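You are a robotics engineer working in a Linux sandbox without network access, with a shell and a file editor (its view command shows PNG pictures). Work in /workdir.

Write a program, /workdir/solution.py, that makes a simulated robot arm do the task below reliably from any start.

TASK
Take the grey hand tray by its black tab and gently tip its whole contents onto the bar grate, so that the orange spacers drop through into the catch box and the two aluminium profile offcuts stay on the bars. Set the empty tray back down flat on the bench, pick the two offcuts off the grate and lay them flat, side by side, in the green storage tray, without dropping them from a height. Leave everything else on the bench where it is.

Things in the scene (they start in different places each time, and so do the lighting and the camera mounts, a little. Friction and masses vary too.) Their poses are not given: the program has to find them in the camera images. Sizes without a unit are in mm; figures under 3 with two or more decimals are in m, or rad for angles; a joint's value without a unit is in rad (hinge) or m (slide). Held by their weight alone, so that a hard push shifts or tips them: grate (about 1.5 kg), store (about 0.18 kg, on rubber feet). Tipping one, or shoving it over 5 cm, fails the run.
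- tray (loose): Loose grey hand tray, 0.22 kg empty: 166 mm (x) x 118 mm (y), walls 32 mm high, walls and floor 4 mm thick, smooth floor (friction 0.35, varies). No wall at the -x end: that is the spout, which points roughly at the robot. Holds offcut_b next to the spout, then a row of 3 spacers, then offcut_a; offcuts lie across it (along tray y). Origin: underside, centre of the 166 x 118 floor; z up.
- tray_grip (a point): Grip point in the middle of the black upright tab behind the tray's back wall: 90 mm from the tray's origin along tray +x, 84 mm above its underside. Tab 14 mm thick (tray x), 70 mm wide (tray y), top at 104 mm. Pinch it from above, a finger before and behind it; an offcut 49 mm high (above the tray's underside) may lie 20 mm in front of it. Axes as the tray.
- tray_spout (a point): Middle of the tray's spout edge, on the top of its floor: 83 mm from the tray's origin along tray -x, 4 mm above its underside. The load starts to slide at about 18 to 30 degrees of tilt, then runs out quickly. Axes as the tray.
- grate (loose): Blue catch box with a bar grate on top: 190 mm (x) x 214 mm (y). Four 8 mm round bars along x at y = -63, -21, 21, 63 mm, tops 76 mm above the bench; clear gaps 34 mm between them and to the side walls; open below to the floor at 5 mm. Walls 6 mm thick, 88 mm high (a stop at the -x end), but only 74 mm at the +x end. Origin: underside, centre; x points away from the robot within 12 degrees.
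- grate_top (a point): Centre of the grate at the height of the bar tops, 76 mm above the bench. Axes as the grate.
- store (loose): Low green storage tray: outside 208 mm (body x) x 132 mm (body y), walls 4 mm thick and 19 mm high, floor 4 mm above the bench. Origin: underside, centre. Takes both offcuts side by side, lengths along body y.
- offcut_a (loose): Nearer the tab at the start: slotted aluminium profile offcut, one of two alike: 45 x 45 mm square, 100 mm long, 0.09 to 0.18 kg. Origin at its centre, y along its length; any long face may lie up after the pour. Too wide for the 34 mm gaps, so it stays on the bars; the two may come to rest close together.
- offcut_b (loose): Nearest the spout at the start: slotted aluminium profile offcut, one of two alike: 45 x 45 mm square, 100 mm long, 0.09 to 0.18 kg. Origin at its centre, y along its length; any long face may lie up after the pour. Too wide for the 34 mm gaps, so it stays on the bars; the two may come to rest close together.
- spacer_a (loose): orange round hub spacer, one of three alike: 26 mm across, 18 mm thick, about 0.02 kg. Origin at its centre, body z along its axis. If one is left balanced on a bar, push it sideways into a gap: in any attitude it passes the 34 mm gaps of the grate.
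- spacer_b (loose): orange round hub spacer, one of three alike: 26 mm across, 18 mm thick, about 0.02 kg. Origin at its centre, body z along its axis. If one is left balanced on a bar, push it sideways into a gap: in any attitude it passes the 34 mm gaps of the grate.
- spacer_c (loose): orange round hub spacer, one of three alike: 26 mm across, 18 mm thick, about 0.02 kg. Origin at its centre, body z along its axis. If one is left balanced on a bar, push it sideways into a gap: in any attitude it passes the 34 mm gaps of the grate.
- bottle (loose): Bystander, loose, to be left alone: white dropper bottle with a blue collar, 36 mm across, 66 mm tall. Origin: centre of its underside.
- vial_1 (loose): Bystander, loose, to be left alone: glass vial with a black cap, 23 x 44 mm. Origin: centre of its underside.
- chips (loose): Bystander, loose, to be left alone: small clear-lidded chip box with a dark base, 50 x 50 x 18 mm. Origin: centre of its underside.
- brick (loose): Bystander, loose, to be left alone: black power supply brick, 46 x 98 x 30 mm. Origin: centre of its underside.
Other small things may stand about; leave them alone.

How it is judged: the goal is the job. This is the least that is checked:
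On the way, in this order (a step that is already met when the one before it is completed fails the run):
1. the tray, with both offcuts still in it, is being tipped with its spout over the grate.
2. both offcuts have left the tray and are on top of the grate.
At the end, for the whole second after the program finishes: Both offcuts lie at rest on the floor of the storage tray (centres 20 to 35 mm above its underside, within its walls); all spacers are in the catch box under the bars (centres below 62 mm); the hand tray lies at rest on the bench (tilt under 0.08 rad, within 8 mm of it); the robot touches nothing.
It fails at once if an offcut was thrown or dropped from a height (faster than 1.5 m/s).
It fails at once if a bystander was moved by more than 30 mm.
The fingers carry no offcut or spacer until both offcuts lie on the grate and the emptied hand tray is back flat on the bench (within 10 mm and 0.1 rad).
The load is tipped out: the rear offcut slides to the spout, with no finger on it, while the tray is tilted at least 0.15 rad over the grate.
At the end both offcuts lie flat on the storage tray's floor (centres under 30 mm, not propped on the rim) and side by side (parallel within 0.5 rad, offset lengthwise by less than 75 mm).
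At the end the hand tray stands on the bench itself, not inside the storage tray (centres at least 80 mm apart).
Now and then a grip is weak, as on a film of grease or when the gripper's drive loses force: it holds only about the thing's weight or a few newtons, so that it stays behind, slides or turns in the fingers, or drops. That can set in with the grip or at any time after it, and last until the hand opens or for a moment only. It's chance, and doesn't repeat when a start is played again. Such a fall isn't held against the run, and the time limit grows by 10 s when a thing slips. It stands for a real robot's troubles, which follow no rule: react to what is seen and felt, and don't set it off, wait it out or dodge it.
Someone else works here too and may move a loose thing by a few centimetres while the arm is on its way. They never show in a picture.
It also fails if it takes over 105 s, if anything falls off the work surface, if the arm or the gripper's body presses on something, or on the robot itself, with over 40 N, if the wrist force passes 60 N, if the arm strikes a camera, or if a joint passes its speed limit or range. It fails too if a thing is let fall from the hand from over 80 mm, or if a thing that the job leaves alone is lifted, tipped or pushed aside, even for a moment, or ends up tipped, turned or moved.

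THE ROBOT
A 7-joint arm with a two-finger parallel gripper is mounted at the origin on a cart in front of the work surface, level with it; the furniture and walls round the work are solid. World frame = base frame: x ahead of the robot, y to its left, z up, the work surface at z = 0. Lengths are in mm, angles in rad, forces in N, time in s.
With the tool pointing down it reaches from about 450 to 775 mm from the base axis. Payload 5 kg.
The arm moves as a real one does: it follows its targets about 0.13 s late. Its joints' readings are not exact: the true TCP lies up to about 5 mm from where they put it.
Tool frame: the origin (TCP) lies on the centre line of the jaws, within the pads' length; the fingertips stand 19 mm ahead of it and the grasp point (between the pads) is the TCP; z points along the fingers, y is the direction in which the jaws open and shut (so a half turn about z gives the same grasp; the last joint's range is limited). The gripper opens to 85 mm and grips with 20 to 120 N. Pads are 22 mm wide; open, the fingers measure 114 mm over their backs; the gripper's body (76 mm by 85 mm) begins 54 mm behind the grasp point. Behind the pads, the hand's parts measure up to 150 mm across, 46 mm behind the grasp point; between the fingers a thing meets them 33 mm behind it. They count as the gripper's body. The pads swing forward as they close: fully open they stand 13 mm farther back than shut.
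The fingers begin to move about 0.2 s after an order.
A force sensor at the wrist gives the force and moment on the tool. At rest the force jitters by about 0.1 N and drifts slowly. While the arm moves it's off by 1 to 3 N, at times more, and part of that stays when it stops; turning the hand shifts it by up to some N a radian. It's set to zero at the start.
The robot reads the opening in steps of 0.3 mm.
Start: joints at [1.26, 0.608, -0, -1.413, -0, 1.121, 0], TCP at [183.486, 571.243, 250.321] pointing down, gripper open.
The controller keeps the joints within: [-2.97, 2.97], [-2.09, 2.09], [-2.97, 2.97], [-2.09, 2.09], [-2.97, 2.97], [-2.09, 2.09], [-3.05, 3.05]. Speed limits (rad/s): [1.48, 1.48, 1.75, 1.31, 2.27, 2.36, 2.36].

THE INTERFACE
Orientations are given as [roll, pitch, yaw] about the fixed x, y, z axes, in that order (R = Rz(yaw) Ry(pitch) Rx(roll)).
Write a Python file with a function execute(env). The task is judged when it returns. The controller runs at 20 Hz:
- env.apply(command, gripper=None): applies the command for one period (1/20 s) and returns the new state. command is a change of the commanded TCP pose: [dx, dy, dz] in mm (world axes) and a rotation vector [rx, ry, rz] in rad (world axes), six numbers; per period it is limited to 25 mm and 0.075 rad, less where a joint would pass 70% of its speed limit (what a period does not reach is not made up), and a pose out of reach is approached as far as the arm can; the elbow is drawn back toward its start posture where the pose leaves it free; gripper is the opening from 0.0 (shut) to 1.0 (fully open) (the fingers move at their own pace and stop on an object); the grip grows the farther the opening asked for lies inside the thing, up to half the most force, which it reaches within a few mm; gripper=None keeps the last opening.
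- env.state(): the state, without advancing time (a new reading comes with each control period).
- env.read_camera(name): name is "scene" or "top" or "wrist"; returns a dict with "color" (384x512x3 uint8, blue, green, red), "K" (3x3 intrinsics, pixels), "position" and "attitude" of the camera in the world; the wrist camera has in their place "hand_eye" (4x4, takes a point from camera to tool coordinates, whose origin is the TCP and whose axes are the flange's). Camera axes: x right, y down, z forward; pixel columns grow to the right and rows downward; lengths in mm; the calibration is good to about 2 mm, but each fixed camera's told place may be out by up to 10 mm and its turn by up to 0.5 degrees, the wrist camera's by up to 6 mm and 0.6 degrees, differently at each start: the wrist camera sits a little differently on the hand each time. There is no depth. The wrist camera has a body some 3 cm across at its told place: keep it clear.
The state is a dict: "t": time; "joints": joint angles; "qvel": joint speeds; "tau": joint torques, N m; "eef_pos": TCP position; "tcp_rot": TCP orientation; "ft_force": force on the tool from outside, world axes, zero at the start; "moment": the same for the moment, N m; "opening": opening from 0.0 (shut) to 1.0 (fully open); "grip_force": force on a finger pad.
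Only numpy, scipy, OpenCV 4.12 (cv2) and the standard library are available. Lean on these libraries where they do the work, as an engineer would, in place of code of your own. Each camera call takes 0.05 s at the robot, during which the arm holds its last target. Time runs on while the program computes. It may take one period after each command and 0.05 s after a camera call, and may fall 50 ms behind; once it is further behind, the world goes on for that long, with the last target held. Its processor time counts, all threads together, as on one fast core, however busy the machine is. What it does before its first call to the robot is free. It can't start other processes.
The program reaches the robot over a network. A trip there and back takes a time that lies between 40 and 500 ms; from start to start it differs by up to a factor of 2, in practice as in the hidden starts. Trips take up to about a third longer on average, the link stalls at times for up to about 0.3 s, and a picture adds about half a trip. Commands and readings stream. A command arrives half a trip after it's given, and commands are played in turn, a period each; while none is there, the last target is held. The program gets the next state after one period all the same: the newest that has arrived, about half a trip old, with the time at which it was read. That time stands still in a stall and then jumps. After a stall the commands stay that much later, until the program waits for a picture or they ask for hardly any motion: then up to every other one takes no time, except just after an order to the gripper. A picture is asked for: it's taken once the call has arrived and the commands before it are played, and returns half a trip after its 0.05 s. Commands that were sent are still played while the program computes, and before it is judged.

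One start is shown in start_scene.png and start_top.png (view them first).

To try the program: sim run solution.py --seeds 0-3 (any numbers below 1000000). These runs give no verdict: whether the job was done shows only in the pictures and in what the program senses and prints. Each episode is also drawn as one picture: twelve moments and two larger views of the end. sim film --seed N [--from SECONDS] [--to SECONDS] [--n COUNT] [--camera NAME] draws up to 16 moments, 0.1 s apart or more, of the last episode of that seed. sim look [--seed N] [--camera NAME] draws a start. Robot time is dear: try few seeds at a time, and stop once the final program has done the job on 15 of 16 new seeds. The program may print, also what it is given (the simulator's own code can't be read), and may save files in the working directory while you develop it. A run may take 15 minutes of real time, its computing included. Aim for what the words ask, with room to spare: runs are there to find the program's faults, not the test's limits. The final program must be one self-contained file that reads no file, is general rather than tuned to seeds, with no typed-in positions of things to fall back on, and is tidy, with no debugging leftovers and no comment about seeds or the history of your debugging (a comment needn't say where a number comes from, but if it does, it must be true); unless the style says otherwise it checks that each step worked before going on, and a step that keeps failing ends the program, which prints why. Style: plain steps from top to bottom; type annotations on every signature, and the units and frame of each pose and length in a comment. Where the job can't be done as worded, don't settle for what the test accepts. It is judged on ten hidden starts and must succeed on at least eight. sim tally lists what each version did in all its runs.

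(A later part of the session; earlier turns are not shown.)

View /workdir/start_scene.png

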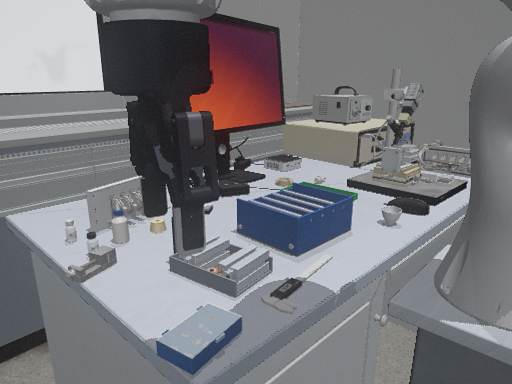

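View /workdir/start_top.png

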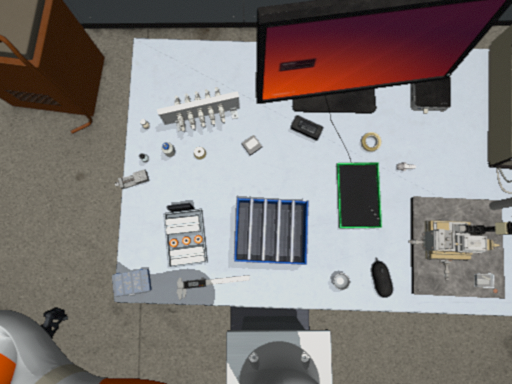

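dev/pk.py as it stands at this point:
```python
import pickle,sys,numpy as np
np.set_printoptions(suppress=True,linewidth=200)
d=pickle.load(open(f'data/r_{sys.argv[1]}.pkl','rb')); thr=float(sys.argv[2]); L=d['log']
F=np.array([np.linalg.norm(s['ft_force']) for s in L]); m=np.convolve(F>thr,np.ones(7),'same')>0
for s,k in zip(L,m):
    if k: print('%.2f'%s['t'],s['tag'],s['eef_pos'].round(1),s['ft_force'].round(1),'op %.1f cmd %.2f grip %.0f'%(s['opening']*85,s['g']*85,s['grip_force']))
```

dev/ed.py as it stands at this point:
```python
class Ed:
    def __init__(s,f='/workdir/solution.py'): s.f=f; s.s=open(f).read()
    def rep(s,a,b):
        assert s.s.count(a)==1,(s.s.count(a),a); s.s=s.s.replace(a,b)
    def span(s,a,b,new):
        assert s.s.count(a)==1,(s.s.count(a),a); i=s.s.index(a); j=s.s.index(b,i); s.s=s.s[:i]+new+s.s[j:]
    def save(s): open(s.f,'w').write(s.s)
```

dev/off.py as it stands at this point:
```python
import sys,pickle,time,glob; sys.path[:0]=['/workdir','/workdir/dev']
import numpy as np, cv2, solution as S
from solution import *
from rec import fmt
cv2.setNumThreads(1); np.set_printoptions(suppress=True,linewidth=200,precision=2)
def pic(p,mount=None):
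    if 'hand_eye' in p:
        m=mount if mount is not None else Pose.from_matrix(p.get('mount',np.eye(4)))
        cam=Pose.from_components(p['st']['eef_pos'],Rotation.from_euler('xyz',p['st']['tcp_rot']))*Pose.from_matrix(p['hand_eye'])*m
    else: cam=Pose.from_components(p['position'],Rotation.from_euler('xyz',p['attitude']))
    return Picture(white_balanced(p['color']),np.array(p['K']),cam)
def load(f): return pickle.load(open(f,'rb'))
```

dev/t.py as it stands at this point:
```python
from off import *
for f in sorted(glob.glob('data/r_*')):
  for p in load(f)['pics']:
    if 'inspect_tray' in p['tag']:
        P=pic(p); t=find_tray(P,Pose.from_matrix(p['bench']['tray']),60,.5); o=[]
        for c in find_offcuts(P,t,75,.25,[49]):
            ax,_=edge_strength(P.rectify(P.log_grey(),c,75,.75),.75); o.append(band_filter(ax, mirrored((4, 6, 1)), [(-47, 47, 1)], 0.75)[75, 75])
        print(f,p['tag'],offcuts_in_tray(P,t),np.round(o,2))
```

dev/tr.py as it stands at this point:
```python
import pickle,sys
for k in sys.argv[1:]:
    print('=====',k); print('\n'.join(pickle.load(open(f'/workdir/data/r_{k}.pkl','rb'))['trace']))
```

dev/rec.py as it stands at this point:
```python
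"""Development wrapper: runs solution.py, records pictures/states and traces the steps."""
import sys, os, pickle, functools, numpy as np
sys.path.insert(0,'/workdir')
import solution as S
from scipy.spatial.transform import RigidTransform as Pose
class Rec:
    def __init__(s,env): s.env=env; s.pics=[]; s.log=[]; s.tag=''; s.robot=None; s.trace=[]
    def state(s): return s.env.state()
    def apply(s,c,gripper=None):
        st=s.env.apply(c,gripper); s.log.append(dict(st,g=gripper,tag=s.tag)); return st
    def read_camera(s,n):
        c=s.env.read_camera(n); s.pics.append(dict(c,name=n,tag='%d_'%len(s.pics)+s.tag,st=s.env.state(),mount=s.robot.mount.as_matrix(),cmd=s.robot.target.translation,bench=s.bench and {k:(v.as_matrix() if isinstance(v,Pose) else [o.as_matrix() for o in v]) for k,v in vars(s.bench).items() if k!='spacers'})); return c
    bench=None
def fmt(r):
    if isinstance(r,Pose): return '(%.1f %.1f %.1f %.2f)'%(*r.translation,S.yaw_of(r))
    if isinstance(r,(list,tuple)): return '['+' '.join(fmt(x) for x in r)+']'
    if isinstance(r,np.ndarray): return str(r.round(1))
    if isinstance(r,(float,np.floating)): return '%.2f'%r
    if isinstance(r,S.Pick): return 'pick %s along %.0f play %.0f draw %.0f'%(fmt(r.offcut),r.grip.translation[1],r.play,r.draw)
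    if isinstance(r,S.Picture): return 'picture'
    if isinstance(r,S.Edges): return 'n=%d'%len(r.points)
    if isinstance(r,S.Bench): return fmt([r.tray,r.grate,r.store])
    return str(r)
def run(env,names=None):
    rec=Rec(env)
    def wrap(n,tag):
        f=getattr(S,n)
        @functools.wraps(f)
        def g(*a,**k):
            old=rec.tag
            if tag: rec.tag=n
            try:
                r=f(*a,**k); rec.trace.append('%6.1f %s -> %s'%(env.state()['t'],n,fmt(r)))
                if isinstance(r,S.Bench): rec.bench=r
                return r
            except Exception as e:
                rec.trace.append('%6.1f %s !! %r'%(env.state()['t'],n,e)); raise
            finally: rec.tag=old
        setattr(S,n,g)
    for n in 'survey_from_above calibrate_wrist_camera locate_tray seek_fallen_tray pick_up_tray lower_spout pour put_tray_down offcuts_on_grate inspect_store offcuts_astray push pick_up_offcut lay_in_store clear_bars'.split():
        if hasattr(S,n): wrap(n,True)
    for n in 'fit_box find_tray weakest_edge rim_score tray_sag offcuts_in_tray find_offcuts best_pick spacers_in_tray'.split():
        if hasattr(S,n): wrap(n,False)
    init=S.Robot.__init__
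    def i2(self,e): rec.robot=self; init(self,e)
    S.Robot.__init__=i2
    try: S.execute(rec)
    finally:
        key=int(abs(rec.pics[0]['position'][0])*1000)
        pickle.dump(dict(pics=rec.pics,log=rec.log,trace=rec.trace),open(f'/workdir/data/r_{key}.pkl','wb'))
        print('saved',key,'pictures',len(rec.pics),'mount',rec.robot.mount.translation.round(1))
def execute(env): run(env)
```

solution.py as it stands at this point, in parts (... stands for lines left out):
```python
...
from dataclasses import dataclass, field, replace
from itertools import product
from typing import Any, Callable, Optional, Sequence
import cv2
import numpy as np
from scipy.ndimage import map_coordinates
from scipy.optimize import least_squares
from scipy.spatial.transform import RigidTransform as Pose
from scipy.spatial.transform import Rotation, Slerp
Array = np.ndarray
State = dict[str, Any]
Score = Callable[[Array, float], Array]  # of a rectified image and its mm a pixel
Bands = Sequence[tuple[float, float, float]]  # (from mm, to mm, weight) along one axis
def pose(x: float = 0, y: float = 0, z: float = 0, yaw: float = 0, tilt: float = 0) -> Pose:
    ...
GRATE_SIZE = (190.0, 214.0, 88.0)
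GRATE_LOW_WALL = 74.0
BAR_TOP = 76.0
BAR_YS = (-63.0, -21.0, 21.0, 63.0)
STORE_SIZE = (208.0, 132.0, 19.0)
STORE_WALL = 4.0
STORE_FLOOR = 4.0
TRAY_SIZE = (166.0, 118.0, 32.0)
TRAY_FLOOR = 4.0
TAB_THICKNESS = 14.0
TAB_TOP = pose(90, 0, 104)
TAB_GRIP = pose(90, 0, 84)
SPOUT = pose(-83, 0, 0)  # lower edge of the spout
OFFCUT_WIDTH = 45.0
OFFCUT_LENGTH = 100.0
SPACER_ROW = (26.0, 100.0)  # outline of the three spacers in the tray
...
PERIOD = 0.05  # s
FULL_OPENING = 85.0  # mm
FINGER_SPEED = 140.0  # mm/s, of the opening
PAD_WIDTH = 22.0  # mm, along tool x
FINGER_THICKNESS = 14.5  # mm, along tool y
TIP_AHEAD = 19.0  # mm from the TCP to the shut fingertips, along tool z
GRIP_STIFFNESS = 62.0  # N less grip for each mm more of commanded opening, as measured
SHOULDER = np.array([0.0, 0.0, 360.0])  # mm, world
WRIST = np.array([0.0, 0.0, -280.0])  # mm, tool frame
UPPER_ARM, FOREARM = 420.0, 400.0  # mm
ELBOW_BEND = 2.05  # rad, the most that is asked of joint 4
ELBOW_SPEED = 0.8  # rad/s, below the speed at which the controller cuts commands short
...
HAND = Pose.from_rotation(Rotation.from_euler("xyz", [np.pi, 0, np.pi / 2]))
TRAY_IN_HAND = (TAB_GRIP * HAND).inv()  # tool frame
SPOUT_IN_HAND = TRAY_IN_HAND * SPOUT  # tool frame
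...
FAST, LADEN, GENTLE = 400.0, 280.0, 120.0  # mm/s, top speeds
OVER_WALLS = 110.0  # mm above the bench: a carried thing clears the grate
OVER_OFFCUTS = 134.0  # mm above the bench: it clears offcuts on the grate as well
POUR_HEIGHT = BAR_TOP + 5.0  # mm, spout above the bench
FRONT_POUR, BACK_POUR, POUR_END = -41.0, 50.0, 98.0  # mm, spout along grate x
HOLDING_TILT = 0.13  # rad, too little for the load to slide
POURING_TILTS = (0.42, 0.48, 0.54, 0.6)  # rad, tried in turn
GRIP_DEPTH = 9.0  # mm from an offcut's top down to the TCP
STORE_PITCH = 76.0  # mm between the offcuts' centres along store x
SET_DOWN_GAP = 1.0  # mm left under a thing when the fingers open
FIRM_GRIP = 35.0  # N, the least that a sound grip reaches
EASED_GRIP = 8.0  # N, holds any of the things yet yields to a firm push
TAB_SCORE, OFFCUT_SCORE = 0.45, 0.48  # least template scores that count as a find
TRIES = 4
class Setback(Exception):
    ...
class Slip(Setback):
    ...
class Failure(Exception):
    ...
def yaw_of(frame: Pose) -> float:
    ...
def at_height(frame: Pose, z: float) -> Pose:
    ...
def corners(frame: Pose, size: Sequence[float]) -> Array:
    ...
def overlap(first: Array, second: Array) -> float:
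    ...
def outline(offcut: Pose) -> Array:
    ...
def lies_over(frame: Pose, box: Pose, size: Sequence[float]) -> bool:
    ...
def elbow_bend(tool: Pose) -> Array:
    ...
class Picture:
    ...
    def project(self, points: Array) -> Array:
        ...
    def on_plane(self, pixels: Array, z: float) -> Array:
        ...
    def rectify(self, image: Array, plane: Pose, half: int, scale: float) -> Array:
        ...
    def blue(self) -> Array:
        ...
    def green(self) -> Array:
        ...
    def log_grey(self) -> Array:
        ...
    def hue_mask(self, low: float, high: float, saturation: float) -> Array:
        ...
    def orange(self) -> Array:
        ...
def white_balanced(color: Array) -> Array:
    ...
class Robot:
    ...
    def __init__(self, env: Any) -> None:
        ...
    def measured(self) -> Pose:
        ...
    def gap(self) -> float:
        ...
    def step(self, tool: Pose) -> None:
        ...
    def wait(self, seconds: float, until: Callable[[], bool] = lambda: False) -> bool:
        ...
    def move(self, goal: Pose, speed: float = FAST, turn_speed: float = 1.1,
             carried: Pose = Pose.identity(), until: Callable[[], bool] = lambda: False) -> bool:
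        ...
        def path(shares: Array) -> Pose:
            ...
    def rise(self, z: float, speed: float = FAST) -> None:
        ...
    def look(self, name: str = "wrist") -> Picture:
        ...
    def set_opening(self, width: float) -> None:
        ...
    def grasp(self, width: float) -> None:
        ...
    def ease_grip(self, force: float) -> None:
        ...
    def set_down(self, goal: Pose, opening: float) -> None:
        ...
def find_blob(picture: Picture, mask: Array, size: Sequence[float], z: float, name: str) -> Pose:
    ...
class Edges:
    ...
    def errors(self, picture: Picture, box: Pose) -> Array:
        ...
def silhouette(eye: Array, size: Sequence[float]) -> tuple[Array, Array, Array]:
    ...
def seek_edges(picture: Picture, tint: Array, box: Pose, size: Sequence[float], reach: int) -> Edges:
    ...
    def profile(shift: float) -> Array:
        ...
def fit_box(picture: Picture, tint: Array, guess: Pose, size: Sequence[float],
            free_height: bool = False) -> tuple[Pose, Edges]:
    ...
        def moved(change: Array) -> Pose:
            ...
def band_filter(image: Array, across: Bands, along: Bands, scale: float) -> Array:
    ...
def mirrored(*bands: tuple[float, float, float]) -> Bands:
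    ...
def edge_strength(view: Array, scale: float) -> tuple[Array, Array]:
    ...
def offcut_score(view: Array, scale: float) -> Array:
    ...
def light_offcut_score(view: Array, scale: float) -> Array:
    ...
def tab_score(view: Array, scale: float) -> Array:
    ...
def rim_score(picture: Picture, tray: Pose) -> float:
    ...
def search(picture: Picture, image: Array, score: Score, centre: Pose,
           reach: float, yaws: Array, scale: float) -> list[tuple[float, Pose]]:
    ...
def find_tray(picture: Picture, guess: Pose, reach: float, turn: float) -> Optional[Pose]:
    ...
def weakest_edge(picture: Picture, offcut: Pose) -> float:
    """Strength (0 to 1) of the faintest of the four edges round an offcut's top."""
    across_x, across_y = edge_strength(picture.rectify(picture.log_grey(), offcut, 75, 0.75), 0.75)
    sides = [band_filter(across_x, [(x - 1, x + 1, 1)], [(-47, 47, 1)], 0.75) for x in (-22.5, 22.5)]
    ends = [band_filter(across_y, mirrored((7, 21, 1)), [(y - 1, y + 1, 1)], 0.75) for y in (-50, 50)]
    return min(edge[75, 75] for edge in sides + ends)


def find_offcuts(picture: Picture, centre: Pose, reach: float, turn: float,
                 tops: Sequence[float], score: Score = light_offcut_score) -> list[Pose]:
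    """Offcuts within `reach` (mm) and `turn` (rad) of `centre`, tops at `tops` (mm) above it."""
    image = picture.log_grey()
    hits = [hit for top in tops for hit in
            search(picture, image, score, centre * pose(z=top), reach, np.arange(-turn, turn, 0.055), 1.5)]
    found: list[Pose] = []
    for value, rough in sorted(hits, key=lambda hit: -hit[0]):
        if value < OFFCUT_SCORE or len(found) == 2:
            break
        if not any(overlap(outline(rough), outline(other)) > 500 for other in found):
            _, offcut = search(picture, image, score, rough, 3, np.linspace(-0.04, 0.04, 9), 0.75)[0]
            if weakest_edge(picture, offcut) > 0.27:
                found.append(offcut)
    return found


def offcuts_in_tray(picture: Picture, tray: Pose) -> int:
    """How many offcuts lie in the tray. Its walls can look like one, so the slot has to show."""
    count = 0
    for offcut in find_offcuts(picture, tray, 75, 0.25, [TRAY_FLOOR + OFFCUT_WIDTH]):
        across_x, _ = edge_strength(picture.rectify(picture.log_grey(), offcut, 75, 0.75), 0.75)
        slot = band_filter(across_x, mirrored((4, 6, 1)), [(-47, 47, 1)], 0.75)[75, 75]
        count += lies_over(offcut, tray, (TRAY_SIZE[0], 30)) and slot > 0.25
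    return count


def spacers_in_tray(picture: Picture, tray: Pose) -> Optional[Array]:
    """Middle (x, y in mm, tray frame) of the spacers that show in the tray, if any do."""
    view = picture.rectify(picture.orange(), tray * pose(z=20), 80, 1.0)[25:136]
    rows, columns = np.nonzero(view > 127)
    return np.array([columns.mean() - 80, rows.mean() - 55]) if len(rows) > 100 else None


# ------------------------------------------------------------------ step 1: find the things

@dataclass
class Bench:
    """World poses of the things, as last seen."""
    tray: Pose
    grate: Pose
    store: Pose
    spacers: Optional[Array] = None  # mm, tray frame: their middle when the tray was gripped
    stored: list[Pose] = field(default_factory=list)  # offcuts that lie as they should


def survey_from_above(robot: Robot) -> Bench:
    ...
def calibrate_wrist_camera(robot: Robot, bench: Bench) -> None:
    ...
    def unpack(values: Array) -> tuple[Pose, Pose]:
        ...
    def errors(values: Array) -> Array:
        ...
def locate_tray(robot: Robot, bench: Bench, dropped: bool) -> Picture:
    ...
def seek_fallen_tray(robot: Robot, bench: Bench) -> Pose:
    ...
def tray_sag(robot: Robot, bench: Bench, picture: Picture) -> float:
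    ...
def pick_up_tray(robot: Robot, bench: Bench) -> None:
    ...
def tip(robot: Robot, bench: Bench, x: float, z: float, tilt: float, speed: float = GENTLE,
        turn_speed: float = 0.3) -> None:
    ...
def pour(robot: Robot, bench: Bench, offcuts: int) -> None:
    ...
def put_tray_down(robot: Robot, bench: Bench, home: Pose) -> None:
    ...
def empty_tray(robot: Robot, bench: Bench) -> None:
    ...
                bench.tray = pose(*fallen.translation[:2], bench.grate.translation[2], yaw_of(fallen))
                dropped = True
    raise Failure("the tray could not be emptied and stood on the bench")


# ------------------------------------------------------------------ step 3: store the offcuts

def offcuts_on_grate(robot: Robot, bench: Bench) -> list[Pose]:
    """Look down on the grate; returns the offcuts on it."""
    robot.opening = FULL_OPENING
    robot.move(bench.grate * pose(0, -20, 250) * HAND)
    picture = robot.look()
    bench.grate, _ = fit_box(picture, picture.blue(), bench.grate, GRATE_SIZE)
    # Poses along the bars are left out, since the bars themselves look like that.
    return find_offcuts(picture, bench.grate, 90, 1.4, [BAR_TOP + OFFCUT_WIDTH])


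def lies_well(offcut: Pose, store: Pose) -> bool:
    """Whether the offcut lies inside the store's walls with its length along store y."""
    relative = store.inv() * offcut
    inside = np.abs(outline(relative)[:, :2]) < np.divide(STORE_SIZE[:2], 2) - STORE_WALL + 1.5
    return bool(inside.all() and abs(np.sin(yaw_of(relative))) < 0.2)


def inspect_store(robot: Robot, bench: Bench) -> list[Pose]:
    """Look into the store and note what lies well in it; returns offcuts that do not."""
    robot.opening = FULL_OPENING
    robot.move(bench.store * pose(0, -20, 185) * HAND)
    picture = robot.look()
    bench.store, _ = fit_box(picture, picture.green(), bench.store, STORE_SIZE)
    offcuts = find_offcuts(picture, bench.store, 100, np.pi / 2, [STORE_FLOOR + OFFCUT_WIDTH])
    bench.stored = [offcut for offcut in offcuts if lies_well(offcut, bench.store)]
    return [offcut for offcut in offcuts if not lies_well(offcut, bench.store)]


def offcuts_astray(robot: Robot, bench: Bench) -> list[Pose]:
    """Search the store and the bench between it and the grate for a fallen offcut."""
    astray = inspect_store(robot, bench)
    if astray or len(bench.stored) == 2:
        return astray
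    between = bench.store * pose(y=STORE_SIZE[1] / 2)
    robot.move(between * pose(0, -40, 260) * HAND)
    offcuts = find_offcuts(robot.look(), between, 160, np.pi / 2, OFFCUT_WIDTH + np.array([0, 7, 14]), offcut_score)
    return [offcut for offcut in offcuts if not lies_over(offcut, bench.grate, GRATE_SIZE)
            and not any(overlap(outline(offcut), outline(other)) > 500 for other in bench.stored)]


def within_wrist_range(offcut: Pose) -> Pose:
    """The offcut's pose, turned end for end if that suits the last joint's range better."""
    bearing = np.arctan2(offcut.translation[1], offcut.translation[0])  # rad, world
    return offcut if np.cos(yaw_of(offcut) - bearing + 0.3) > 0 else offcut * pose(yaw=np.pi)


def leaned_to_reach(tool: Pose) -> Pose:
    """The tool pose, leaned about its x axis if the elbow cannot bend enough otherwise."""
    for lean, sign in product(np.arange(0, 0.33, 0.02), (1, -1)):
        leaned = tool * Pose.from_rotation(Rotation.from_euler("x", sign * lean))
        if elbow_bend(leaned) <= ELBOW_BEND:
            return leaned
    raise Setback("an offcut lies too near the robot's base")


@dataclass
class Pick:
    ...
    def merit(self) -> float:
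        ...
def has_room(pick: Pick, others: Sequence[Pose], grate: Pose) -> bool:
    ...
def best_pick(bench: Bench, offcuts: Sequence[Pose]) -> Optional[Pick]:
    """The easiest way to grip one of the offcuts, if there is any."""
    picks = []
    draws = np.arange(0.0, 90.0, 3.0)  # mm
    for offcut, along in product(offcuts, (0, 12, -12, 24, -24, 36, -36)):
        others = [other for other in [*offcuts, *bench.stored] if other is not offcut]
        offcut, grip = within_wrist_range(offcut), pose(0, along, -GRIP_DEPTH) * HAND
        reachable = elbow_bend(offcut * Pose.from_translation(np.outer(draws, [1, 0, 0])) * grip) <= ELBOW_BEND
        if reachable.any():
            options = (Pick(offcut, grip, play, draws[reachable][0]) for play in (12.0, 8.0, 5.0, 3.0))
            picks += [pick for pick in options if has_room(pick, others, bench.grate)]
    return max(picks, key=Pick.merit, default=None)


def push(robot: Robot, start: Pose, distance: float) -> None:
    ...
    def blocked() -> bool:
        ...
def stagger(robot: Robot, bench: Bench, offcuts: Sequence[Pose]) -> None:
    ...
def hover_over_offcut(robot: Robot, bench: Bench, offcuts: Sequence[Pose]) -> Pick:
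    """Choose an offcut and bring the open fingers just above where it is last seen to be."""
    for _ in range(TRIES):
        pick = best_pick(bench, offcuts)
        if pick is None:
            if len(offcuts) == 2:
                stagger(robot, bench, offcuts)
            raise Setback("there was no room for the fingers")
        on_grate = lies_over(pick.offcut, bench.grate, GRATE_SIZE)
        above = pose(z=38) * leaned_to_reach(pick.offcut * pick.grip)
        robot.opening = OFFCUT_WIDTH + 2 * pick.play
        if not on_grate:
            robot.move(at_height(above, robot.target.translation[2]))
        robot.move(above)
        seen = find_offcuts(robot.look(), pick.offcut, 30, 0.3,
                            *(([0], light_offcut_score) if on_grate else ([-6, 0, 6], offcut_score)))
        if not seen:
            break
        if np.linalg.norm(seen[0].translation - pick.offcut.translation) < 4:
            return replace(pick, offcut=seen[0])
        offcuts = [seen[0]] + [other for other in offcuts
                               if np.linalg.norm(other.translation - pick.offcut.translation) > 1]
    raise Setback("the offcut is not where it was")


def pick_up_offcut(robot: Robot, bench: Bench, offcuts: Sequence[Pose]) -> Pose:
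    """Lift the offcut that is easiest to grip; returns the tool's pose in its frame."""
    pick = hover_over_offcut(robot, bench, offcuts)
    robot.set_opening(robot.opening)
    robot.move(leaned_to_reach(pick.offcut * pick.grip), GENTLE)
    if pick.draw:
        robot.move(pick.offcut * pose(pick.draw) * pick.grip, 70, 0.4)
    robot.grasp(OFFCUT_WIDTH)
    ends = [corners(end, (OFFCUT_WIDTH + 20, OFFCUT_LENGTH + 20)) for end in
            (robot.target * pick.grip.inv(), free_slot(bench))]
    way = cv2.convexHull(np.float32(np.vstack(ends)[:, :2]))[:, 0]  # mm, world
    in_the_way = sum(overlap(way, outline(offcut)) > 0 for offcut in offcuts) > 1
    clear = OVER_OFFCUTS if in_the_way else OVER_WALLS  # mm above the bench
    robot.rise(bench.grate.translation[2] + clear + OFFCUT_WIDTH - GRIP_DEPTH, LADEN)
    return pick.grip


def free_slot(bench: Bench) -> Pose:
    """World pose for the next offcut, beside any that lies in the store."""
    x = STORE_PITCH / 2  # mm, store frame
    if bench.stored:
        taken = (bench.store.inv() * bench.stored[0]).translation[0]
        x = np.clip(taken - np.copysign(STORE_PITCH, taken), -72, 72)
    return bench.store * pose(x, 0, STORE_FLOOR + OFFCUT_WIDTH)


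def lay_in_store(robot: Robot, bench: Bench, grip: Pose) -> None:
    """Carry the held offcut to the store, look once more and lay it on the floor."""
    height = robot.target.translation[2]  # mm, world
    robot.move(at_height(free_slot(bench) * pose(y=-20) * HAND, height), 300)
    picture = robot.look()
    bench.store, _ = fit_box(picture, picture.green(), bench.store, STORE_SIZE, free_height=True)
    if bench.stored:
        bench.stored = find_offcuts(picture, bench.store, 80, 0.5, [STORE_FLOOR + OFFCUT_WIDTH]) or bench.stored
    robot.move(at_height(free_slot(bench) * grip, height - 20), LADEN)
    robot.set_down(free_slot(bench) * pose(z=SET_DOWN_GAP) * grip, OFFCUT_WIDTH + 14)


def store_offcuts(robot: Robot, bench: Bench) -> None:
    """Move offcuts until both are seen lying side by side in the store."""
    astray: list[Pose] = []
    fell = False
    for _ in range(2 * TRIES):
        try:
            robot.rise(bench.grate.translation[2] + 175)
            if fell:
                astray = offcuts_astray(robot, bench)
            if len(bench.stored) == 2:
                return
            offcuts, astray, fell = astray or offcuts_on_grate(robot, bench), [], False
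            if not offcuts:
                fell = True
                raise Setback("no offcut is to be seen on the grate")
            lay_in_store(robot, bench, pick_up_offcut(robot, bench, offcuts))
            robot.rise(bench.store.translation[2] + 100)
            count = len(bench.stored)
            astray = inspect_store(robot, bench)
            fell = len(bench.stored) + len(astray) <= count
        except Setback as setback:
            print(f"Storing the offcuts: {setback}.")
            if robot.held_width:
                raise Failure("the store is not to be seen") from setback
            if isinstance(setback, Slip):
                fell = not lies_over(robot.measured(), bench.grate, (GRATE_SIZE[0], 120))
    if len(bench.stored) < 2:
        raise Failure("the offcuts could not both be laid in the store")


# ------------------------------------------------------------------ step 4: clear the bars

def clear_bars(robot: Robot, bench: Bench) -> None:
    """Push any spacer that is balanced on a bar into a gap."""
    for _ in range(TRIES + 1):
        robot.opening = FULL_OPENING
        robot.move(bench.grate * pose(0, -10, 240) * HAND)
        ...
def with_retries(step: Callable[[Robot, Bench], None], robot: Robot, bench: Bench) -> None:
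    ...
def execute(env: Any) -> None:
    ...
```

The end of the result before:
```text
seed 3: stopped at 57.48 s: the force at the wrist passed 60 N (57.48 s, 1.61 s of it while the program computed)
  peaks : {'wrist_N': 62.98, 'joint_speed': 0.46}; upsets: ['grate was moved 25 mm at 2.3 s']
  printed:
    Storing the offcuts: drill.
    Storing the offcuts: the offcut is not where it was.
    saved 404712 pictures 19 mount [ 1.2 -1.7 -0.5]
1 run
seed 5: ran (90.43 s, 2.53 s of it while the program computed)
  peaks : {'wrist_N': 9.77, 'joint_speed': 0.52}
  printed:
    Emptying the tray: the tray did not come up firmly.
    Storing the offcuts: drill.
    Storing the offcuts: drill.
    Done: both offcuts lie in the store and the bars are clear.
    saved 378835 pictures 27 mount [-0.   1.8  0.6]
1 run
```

```bash
cd /workdir; python3 dev/tr.py 404712 378835 | grep -v "weakest\|rim_sc\|spacers_in" | awk '$1>30 || /==/'; python3 dev/pk.py 404712 14 | tail -20; cat > dev/show2.py <<'E'
import pickle,sys,cv2,numpy as np
ims=[]
for a in sys.argv[1:]:
  k,r=a.split(':'); P=pickle.load(open(f'data/r_{k}.pkl','rb'))['pics']; lo,hi=map(int,r.split('-'))
  for p in P[lo:hi+1]:
    im=p['color'].copy(); cv2.putText(im,k+' '+p['tag']+' %.1f'%p['st']['t'],(5,15),0,.5,(0,255,255)); ims.append(im)
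n=4 if len(ims)>9 else 3
while len(ims)%n: ims.append(ims[0]*0)
cv2.imwrite('dev/o.png',np.vstack([np.hstack(ims[i:i+n]) for i in range(0,len(ims),n)]))
E
python3 dev/show2.py 404712:11-18 378835:16-27
```

View /workdir/dev/o.png

```text
===== 404712
  30.9 find_tray -> (479.4 285.7 1.1 0.28)
  30.9 locate_tray -> picture
  32.5 fit_box -> [(444.5 40.9 1.1 0.03) n=160]
  32.7 find_offcuts -> [(455.8 40.1 122.1 0.04) (377.8 38.1 122.1 0.03)]
  32.7 offcuts_on_grate -> [(455.8 40.1 122.1 0.04) (377.8 38.1 122.1 0.03)]
  32.8 best_pick -> pick (455.8 40.1 122.1 0.04) along 0 play 12 draw 0
  33.9 find_offcuts -> [(456.5 40.2 122.1 0.05)]
  36.1 pick_up_offcut -> (0.0 0.0 -9.0 1.57)
  38.1 fit_box -> [(502.2 -237.2 3.1 -0.08) n=139]
  41.6 lay_in_store !! Slip('drill')
  43.0 fit_box -> [(502.3 -237.4 1.1 -0.08) n=148]
  43.4 find_offcuts -> [(486.0 -208.8 50.1 0.22)]
  43.4 inspect_store -> [(486.0 -208.8 50.1 0.22)]
  43.4 offcuts_astray -> [(486.0 -208.8 50.1 0.22)]
  43.4 best_pick -> pick (486.0 -208.8 50.1 0.22) along 0 play 12 draw 0
  45.2 find_offcuts -> []
  45.2 pick_up_offcut !! Setback('the offcut is not where it was')
  47.4 fit_box -> [(444.6 41.0 1.1 0.03) n=160]
  47.6 find_offcuts -> [(377.9 38.3 122.1 0.04)]
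  47.6 offcuts_on_grate -> [(377.9 38.3 122.1 0.04)]
  47.6 best_pick -> pick (377.9 38.3 122.1 0.04) along 0 play 12 draw 45
  48.8 find_offcuts -> [(378.6 37.6 122.1 0.04)]
  52.1 pick_up_offcut -> (0.0 0.0 -9.0 1.57)
  54.2 fit_box -> [(502.2 -236.8 3.6 -0.08) n=122]
===== 378835
  33.4 pour -> None
  39.3 put_tray_down -> None
  41.0 find_tray -> (424.3 338.2 -3.7 0.13)
  41.0 locate_tray -> picture
  42.7 fit_box -> [(500.0 48.2 -3.7 -0.09) n=158]
  42.9 find_offcuts -> [(503.2 50.3 117.3 -0.07) (432.7 53.4 117.3 -0.08)]
  42.9 offcuts_on_grate -> [(503.2 50.3 117.3 -0.07) (432.7 53.4 117.3 -0.08)]
  43.0 best_pick -> pick (503.2 50.3 117.3 -0.07) along 0 play 8 draw 0
  44.2 find_offcuts -> [(503.1 49.5 117.3 -0.06)]
  46.4 pick_up_offcut -> (0.0 0.0 -9.0 1.57)
  48.7 fit_box -> [(498.5 -240.4 -1.8 -0.11) n=138]
  53.3 lay_in_store !! Slip('drill')
  55.8 fit_box -> [(498.6 -240.3 -3.7 -0.11) n=166]
  56.2 find_offcuts -> [(509.7 -239.1 45.3 0.84)]
  56.2 inspect_store -> [(509.7 -239.1 45.3 0.84)]
  56.2 offcuts_astray -> [(509.7 -239.1 45.3 0.84)]
  56.3 best_pick -> pick (509.7 -239.1 45.3 -2.30) along 0 play 12 draw 0
  60.8 find_offcuts -> [(507.6 -238.1 45.3 -2.30)]
  63.4 pick_up_offcut -> (0.0 0.0 -9.0 1.57)
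  67.2 fit_box -> [(498.6 -240.4 -1.3 -0.11) n=139]
  71.4 lay_in_store -> None
  73.2 fit_box -> [(498.4 -240.2 -1.3 -0.11) n=166]
  73.6 find_offcuts -> [(537.3 -243.4 47.7 -0.12)]
  73.6 inspect_store -> []
  75.4 fit_box -> [(500.2 48.3 -3.7 -0.08) n=158]
  75.7 find_offcuts -> [(432.8 53.5 117.3 -0.09)]
  75.7 offcuts_on_grate -> [(432.8 53.5 117.3 -0.09)]
  75.7 best_pick -> pick (432.8 53.5 117.3 -0.09) along 0 play 12 draw 0
  77.0 find_offcuts -> [(434.3 52.7 117.3 -0.08)]
  79.3 pick_up_offcut -> (0.0 0.0 -9.0 1.57)
  81.7 fit_box -> [(498.6 -240.3 -1.8 -0.11) n=139]
  85.4 lay_in_store !! Slip('drill')
  86.9 fit_box -> [(498.7 -240.2 -1.3 -0.11) n=136]
  87.2 find_offcuts -> [(537.6 -243.5 47.7 -0.12) (428.0 -222.2 47.7 -0.12)]
  87.2 inspect_store -> []
  87.2 offcuts_astray -> []
  89.0 fit_box -> [(500.2 48.4 -3.7 -0.08) n=182]
  89.0 clear_bars -> None
57.20 lay_in_store [ 540.1 -239.9   73. ] [-0.2  0.1 -0.8] op 44.6 cmd 44.63 grip 9
57.26 lay_in_store [ 540.1 -239.9   71.6] [ 0.2 -0.  -0.4] op 44.6 cmd 44.63 grip 10
57.31 lay_in_store [ 540.1 -240.    70.1] [ 0.4 -0.3  1.9] op 44.6 cmd 44.63 grip 11
57.36 lay_in_store [ 540.4 -240.1   68.5] [ 3.  -0.5 18.3] op 44.6 cmd 44.63 grip 21
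57.41 lay_in_store [ 541.  -240.2   67.1] [ 5.8  0.7 40.5] op 44.6 cmd 44.63 grip 34
```

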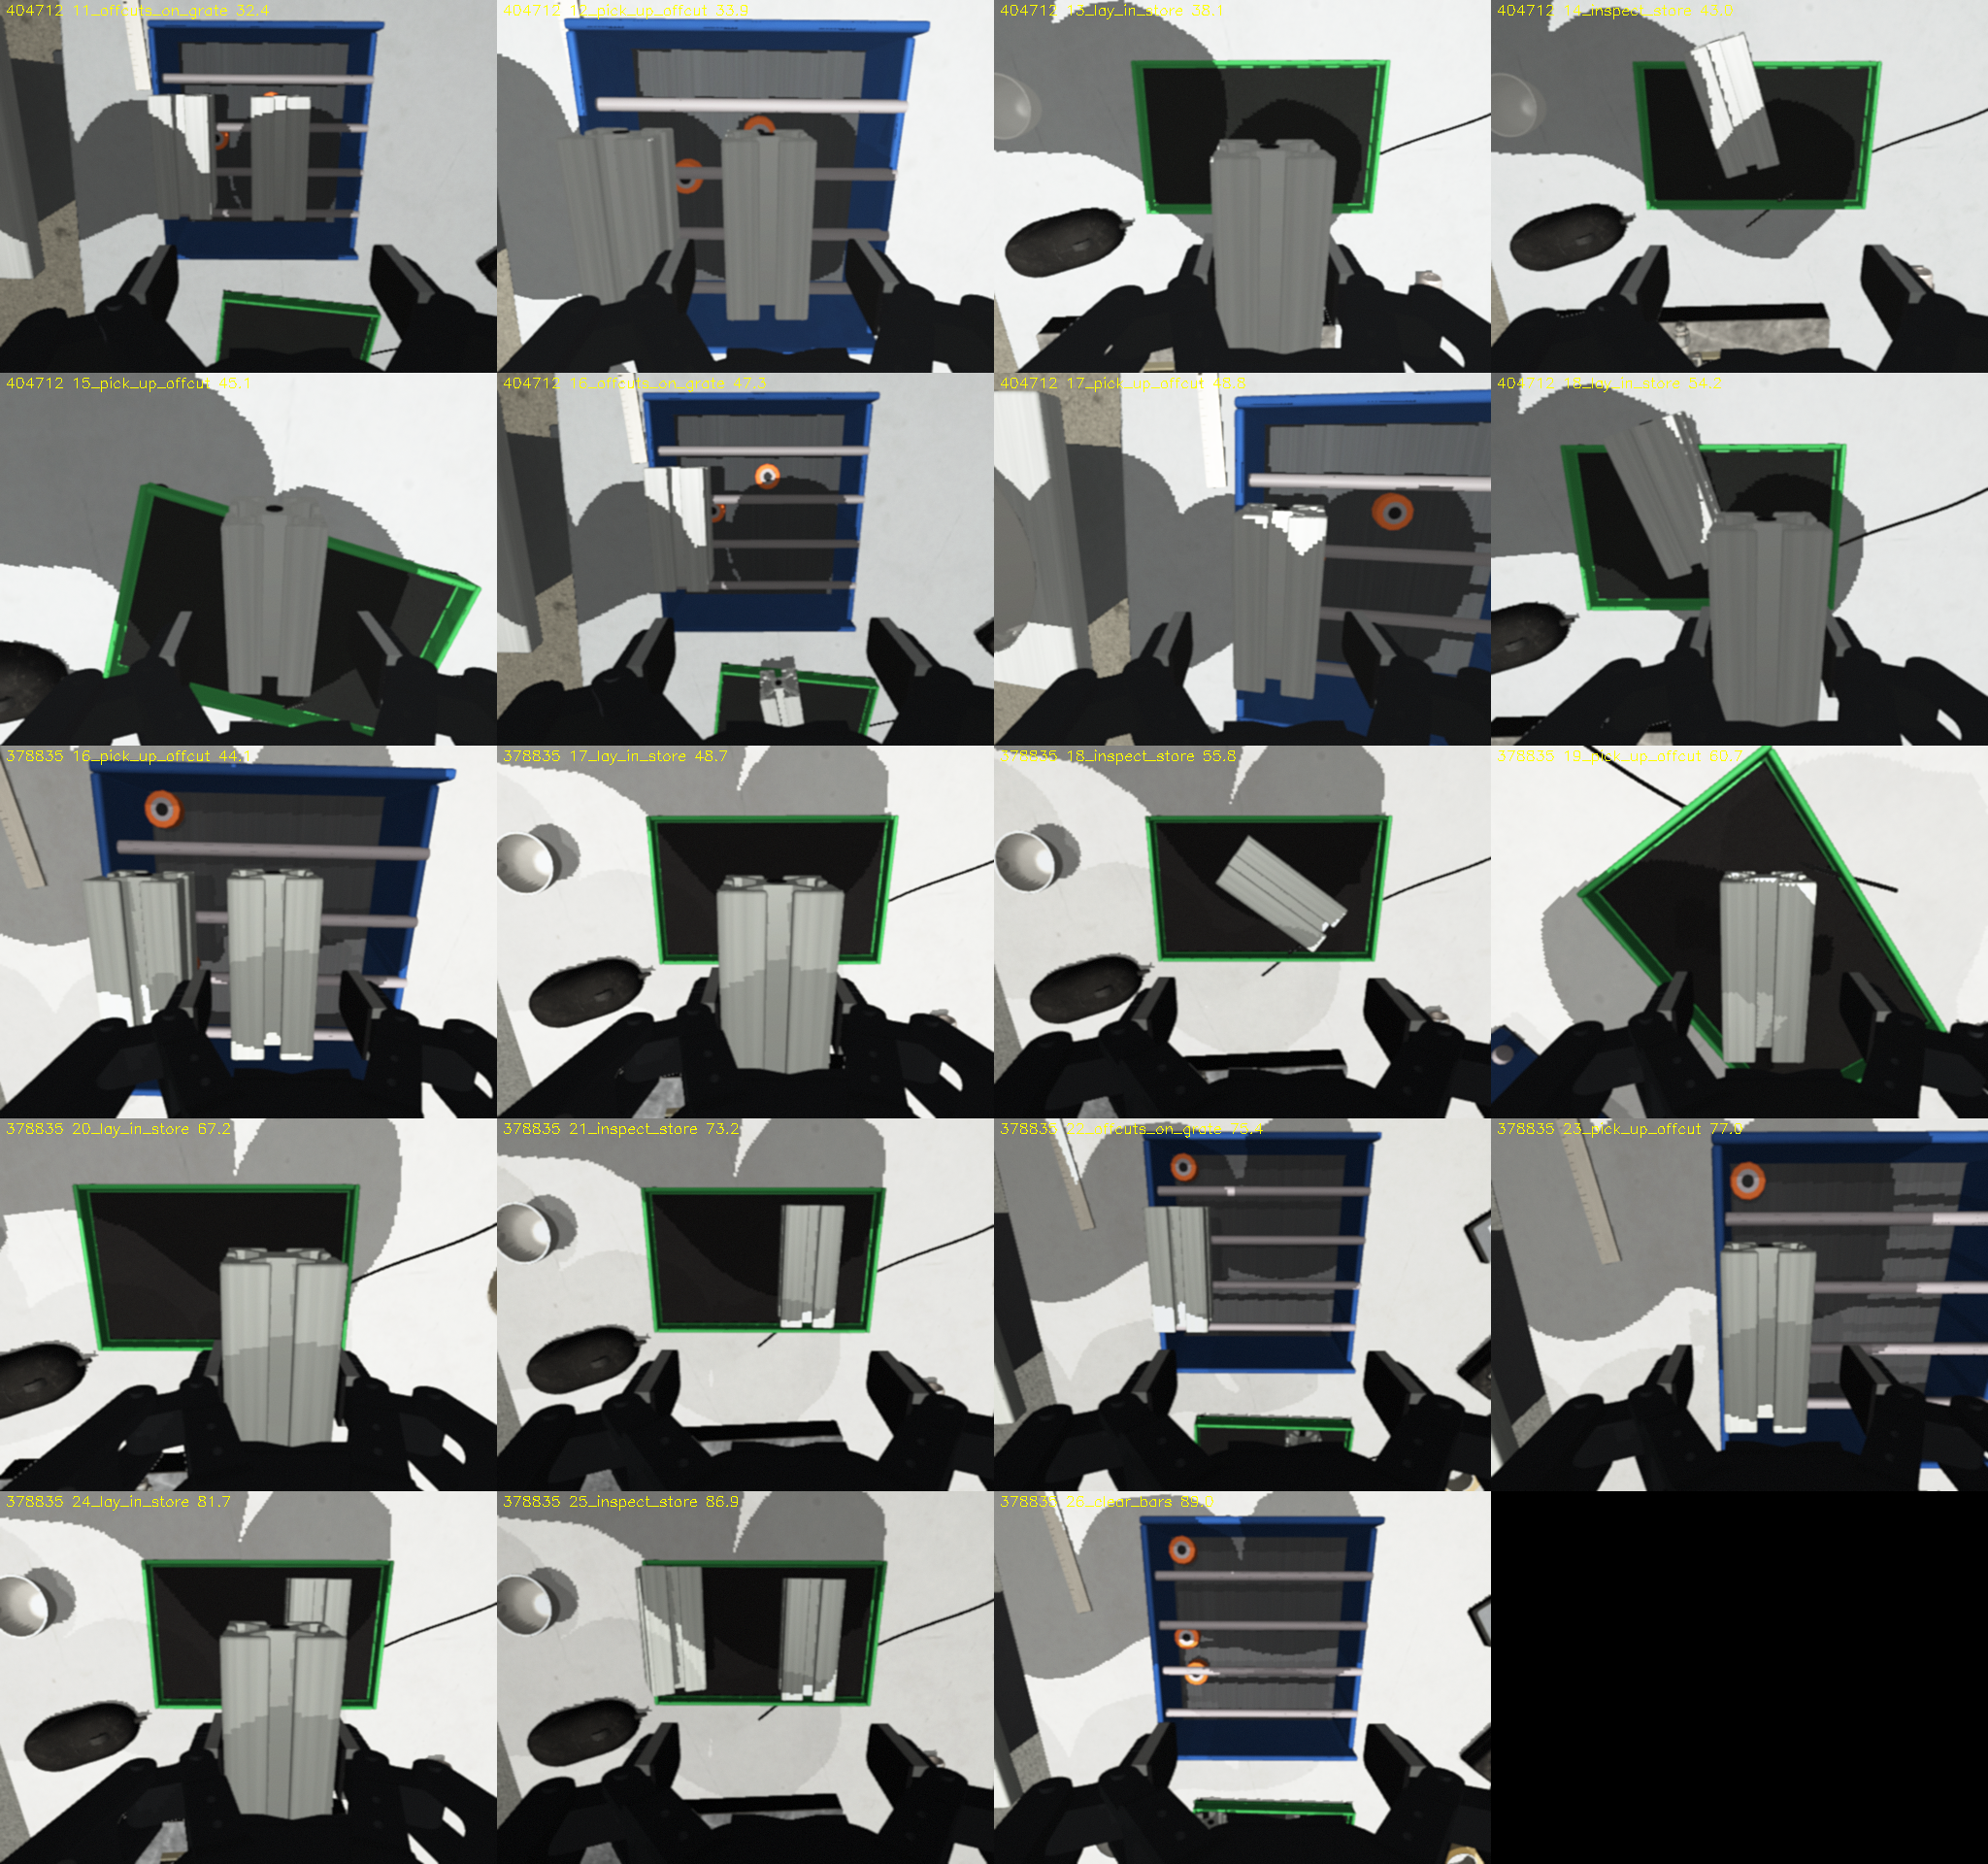

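```bash
cd /workdir/dev; python3 - <<'E'
from ed import Ed
e=Ed()
e.rep('''TRIES = 4
''','''TRIES = 4
# How a fallen offcut may rest, flat or propped on a wall: how much higher (mm) than
# when flat the middle of its top then is, and its turns (rad) about its x and y axes.
FLAT = ((0.0, 0.0, 0.0),)
PROPPED = FLAT + ((-4, 0, 0), (15, 0, 0), (7, 0.16, 0), (7, -0.16, 0), (11, 0.3, 0), (11, -0.3, 0),
                  (5, 0, 0.35), (5, 0, -0.35))
''')
e.span('def find_offcuts','def offcuts_in_tray','''def find_offcuts(picture: Picture, ground: Pose, reach: float, turn: float,
                 fallen: bool = False) -> list[Pose]:
    """Offcuts that rest on the level plane `ground`, within `reach` (mm) and `turn` (rad) of it.

    Those that have `fallen` may be propped up, and may lie on the light bench.
    """
    image, eye = picture.log_grey(), picture.camera.translation
    score, postures = (offcut_score, PROPPED) if fallen else (light_offcut_score, FLAT)
    hits = [hit for rise in ((-4, 4, 12) if fallen else (0,)) for hit in
            search(picture, image, score, ground * pose(z=OFFCUT_WIDTH + rise), reach,
                   np.arange(-turn, turn, 0.055), 1.5)]
    found: list[Pose] = []
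    tried: list[Pose] = []
    for value, rough in sorted(hits, key=lambda hit: -hit[0]):
        if value < OFFCUT_SCORE - 0.1 or len(found) == 2 or len(tried) == 8:
            break
        if (any(overlap(outline(rough), outline(other)) > 500 for other in found)
                or any(overlap(outline(rough), outline(other)) > 3600 for other in tried)):
            continue
        tried.append(rough)
        sight = rough.translation - eye  # mm, world
        fits = []
        for rise, pitch, roll in postures:
            middle = eye + sight * (ground.translation[2] + OFFCUT_WIDTH + rise - eye[2]) / sight[2]
            guess = Pose.from_components(middle, rough.rotation * Rotation.from_euler("xy", [pitch, roll]))
            fits.append(search(picture, image, score, guess, 5, np.linspace(-0.04, 0.04, 7), 0.75)[0])
        value, offcut = max(fits, key=lambda fit: fit[0])
        if value > OFFCUT_SCORE and weakest_edge(picture, offcut) > 0.27:
            found.append(offcut)
    return found


''')
e.rep("find_offcuts(picture, tray, 75, 0.25, [TRAY_FLOOR + OFFCUT_WIDTH])","find_offcuts(picture, tray * pose(z=TRAY_FLOOR), 75, 0.25)")
e.span('def offcuts_on_grate','def within_wrist_range','''def offcuts_on_grate(robot: Robot, bench: Bench) -> list[Pose]:
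    """Look down on the grate; returns the offcuts on it."""
    robot.opening = FULL_OPENING
    robot.move(bench.grate * pose(0, -20, 250) * HAND)
    picture = robot.look()
    bench.grate, _ = fit_box(picture, picture.blue(), bench.grate, GRATE_SIZE)
    # Poses along the bars are left out, since the bars themselves look like that.
    offcuts = find_offcuts(picture, bench.grate * pose(z=BAR_TOP), 90, 1.4)
    if bench.mislaid and len(offcuts) + len(bench.stored) < 2:
        offcuts = find_offcuts(picture, bench.grate * pose(z=BAR_TOP), 90, 1.4, fallen=True)
    return [offcut for offcut in offcuts if lies_over(offcut, bench.grate, GRATE_SIZE)]


def lies_well(offcut: Pose, store: Pose) -> bool:
    """Whether the offcut lies across the store, to one side, where no wall can prop it up."""
    relative = store.inv() * offcut
    x, y, _ = np.abs(relative.translation)  # mm, store frame
    return bool(18 < x < 60 and y < 5 and abs(np.sin(yaw_of(relative))) < 0.12)


def inspect_store(robot: Robot, bench: Bench) -> Picture:
    """Look into the store and note the offcuts that lie well in it."""
    robot.opening = FULL_OPENING
    robot.move(bench.store * pose(0, -20, 185) * HAND)
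    picture = robot.look()
    bench.store, _ = fit_box(picture, picture.green(), bench.store, STORE_SIZE)
    offcuts = find_offcuts(picture, bench.store * pose(z=STORE_FLOOR), 70, 0.25)
    bench.stored = [offcut for offcut in offcuts if lies_well(offcut, bench.store)]
    return picture


def offcuts_astray(robot: Robot, bench: Bench) -> list[Pose]:
    """Search the store, then the bench between it and the grate, for a fallen offcut."""

    def astray(picture: Picture, ground: Pose) -> list[Pose]:
        return [offcut for offcut in find_offcuts(picture, ground, 130, np.pi / 2, fallen=True)
                if not lies_over(offcut, bench.grate, GRATE_SIZE)
                and not any(overlap(outline(offcut), outline(other)) > 2000 for other in bench.stored)]

    picture = inspect_store(robot, bench)
    if len(bench.stored) == 2:
        return []
    offcuts = astray(picture, bench.store * pose(z=STORE_FLOOR))
    if not offcuts:
        between = bench.store * pose(0, STORE_SIZE[1] / 2 + 30, STORE_FLOOR)
        robot.move(between * pose(0, -40, 240) * HAND)
        offcuts = astray(robot.look(), between)
    return offcuts


''')
e.rep("    stored: list[Pose] = field(default_factory=list)  # offcuts that lie as they should\n","    stored: list[Pose] = field(default_factory=list)  # offcuts that lie as they should\n    mislaid: bool = False  # an offcut has been dropped or has not come to lie as it should\n")
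e.rep("for play in (12.0, 8.0, 5.0, 3.0))","for play in plays)")
e.rep('''    draws = np.arange(0.0, 90.0, 3.0)  # mm
''','''    draws = np.arange(0.0, 90.0, 3.0)  # mm
    plays = (18.0 if bench.mislaid else 12.0, 12.0, 8.0, 5.0, 3.0)  # mm
''')
e.span('''        seen = find_offcuts(robot.look(), pick.offcut''','''        if not seen:''','''        level = bench.grate * pose(z=BAR_TOP) if on_grate else bench.store * pose(z=STORE_FLOOR)
        ground = pose(*pick.offcut.translation[:2], level.translation[2], yaw_of(pick.offcut))
        seen = find_offcuts(robot.look(), ground, 30, 0.3, fallen=bench.mislaid)
''')
e.rep('''        if np.linalg.norm(seen[0].translation - pick.offcut.translation) < 4:
''','''        if np.linalg.norm((seen[0].translation - pick.offcut.translation)[:2]) < min(pick.play, 6):
''')
e.rep('''    robot.move(leaned_to_reach(pick.offcut * pick.grip), GENTLE)
''','''    if robot.move(leaned_to_reach(pick.offcut * pick.grip), 35 if bench.mislaid else GENTLE, 0.6,
                  until=lambda: robot.state["ft_force"][2] > 6):
        robot.move(pose(z=40) * robot.target)
        raise Setback("a finger has met something")
''')
e.rep('''        taken = (bench.store.inv() * bench.stored[0]).translation[0]
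        x = np.clip(taken - np.copysign(STORE_PITCH, taken), -72, 72)
''','''        taken = (bench.store.inv() * bench.stored[0]).translation[0]
        x = -np.copysign(max(STORE_PITCH - abs(taken), x), taken)
''')
e.rep("bench.stored = find_offcuts(picture, bench.store, 80, 0.5, [STORE_FLOOR + OFFCUT_WIDTH]) or bench.stored","bench.stored = find_offcuts(picture, bench.store * pose(z=STORE_FLOOR), 80, 0.25) or bench.stored")
e.span('def store_offcuts','# ------------------------------------------------------------------ step 4','''def next_offcuts(robot: Robot, bench: Bench, grate_first: bool) -> list[Pose]:
    """Account for both offcuts; returns those to move next, a fallen one before any other."""
    on_grate = offcuts_on_grate(robot, bench) if grate_first else []
    if len(on_grate) + len(bench.stored) >= 2:
        return on_grate
    astray = offcuts_astray(robot, bench)
    if astray or len(bench.stored) == 2:
        return astray
    on_grate = offcuts_on_grate(robot, bench)
    if not on_grate or (bench.mislaid and len(on_grate) + len(bench.stored) < 2):
        raise Setback("an offcut is nowhere to be seen")
    return on_grate


def store_offcuts(robot: Robot, bench: Bench) -> None:
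    """Move offcuts until both are seen lying side by side in the store."""
    grate_first = True
    for _ in range(2 * TRIES):
        try:
            robot.rise(bench.grate.translation[2] + 160)
            offcuts = next_offcuts(robot, bench, grate_first)
            if offcuts:
                count = len(bench.stored)
                lay_in_store(robot, bench, pick_up_offcut(robot, bench, offcuts))
                robot.rise(bench.store.translation[2] + 100)
                inspect_store(robot, bench)
                grate_first = len(bench.stored) > count
                bench.mislaid = not grate_first
            if len(bench.stored) == 2:
                return
        except Setback as setback:
            print(f"Storing the offcuts: {setback}.")
            if robot.held_width:
                raise Failure("the offcut in the hand cannot be put down") from setback
            bench.mislaid |= isinstance(setback, Slip)
            grate_first = lies_over(robot.measured(), bench.grate, np.add(GRATE_SIZE, 30))
    raise Failure("the offcuts could not both be laid in the store")


''')
e.save()
r=Ed('rec.py')
r.rep("if k!='spacers'","if k not in('spacers','mislaid')")
r.rep("return '(%.1f %.1f %.1f %.2f)'%(*r.translation,S.yaw_of(r))","return '(%.1f %.1f %.1f %.2f'%(*r.translation,S.yaw_of(r))+(' tilt %.2f %.2f)'%tuple(r.as_matrix()[2,:2]) if 0<r.as_matrix()[2,2]<.999 else ')')")
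r.save()
E
cd ..; cp data/r_404712.pkl data/d1.pkl; cp data/r_378835.pkl data/d2.pkl; cat > dev/t.py <<'E'
from off import *
for f,idx in (('d1',(13,14,15,18)),('d2',(18,19,21,25))):
    P=load(f'data/{f}.pkl')['pics']
    for i in idx:
        p=pic(P[i]); st=Pose.from_matrix(P[i+1 if i+1<len(P) else i]['bench']['store']); t0=time.process_time()
        o=find_offcuts(p,st*pose(z=4),130,1.57,True)
        print(f,P[i]['tag'],[(fmt(st.inv()*x),'%.2f'%search(p,p.log_grey(),offcut_score,x,1,[0],.75)[0][0],'%.2f'%weakest_edge(p,x)) for x in o],'%.1f'%(time.process_time()-t0))
E
python3 dev/t.py
```

```text
d1 13_lay_in_store [('(-59.8 19.7 55.6 0.01 tilt -0.01 -0.16)', '0.53', '0.49')] 2.6
d1 14_inspect_store [('(-19.2 29.5 55.6 0.30 tilt -0.00 -0.16)', '0.58', '0.76')] 5.6
d1 15_pick_up_offcut [] 2.7
d1 18_lay_in_store [] 2.9
d2 18_inspect_store [('(10.7 2.1 49.0 0.95)', '0.79', '0.87')] 6.0
d2 19_pick_up_offcut [('(8.7 2.7 49.0 0.95)', '0.74', '0.76')] 1.7
d2 21_inspect_store [('(39.0 1.1 49.0 -0.00)', '0.78', '0.85')] 4.4
d2 25_inspect_store [('(39.0 1.1 49.0 -0.02)', '0.77', '0.86'), ('(-70.5 9.7 54.0 -0.00 tilt -0.34 -0.01)', '0.73', '0.75')] 2.2
```

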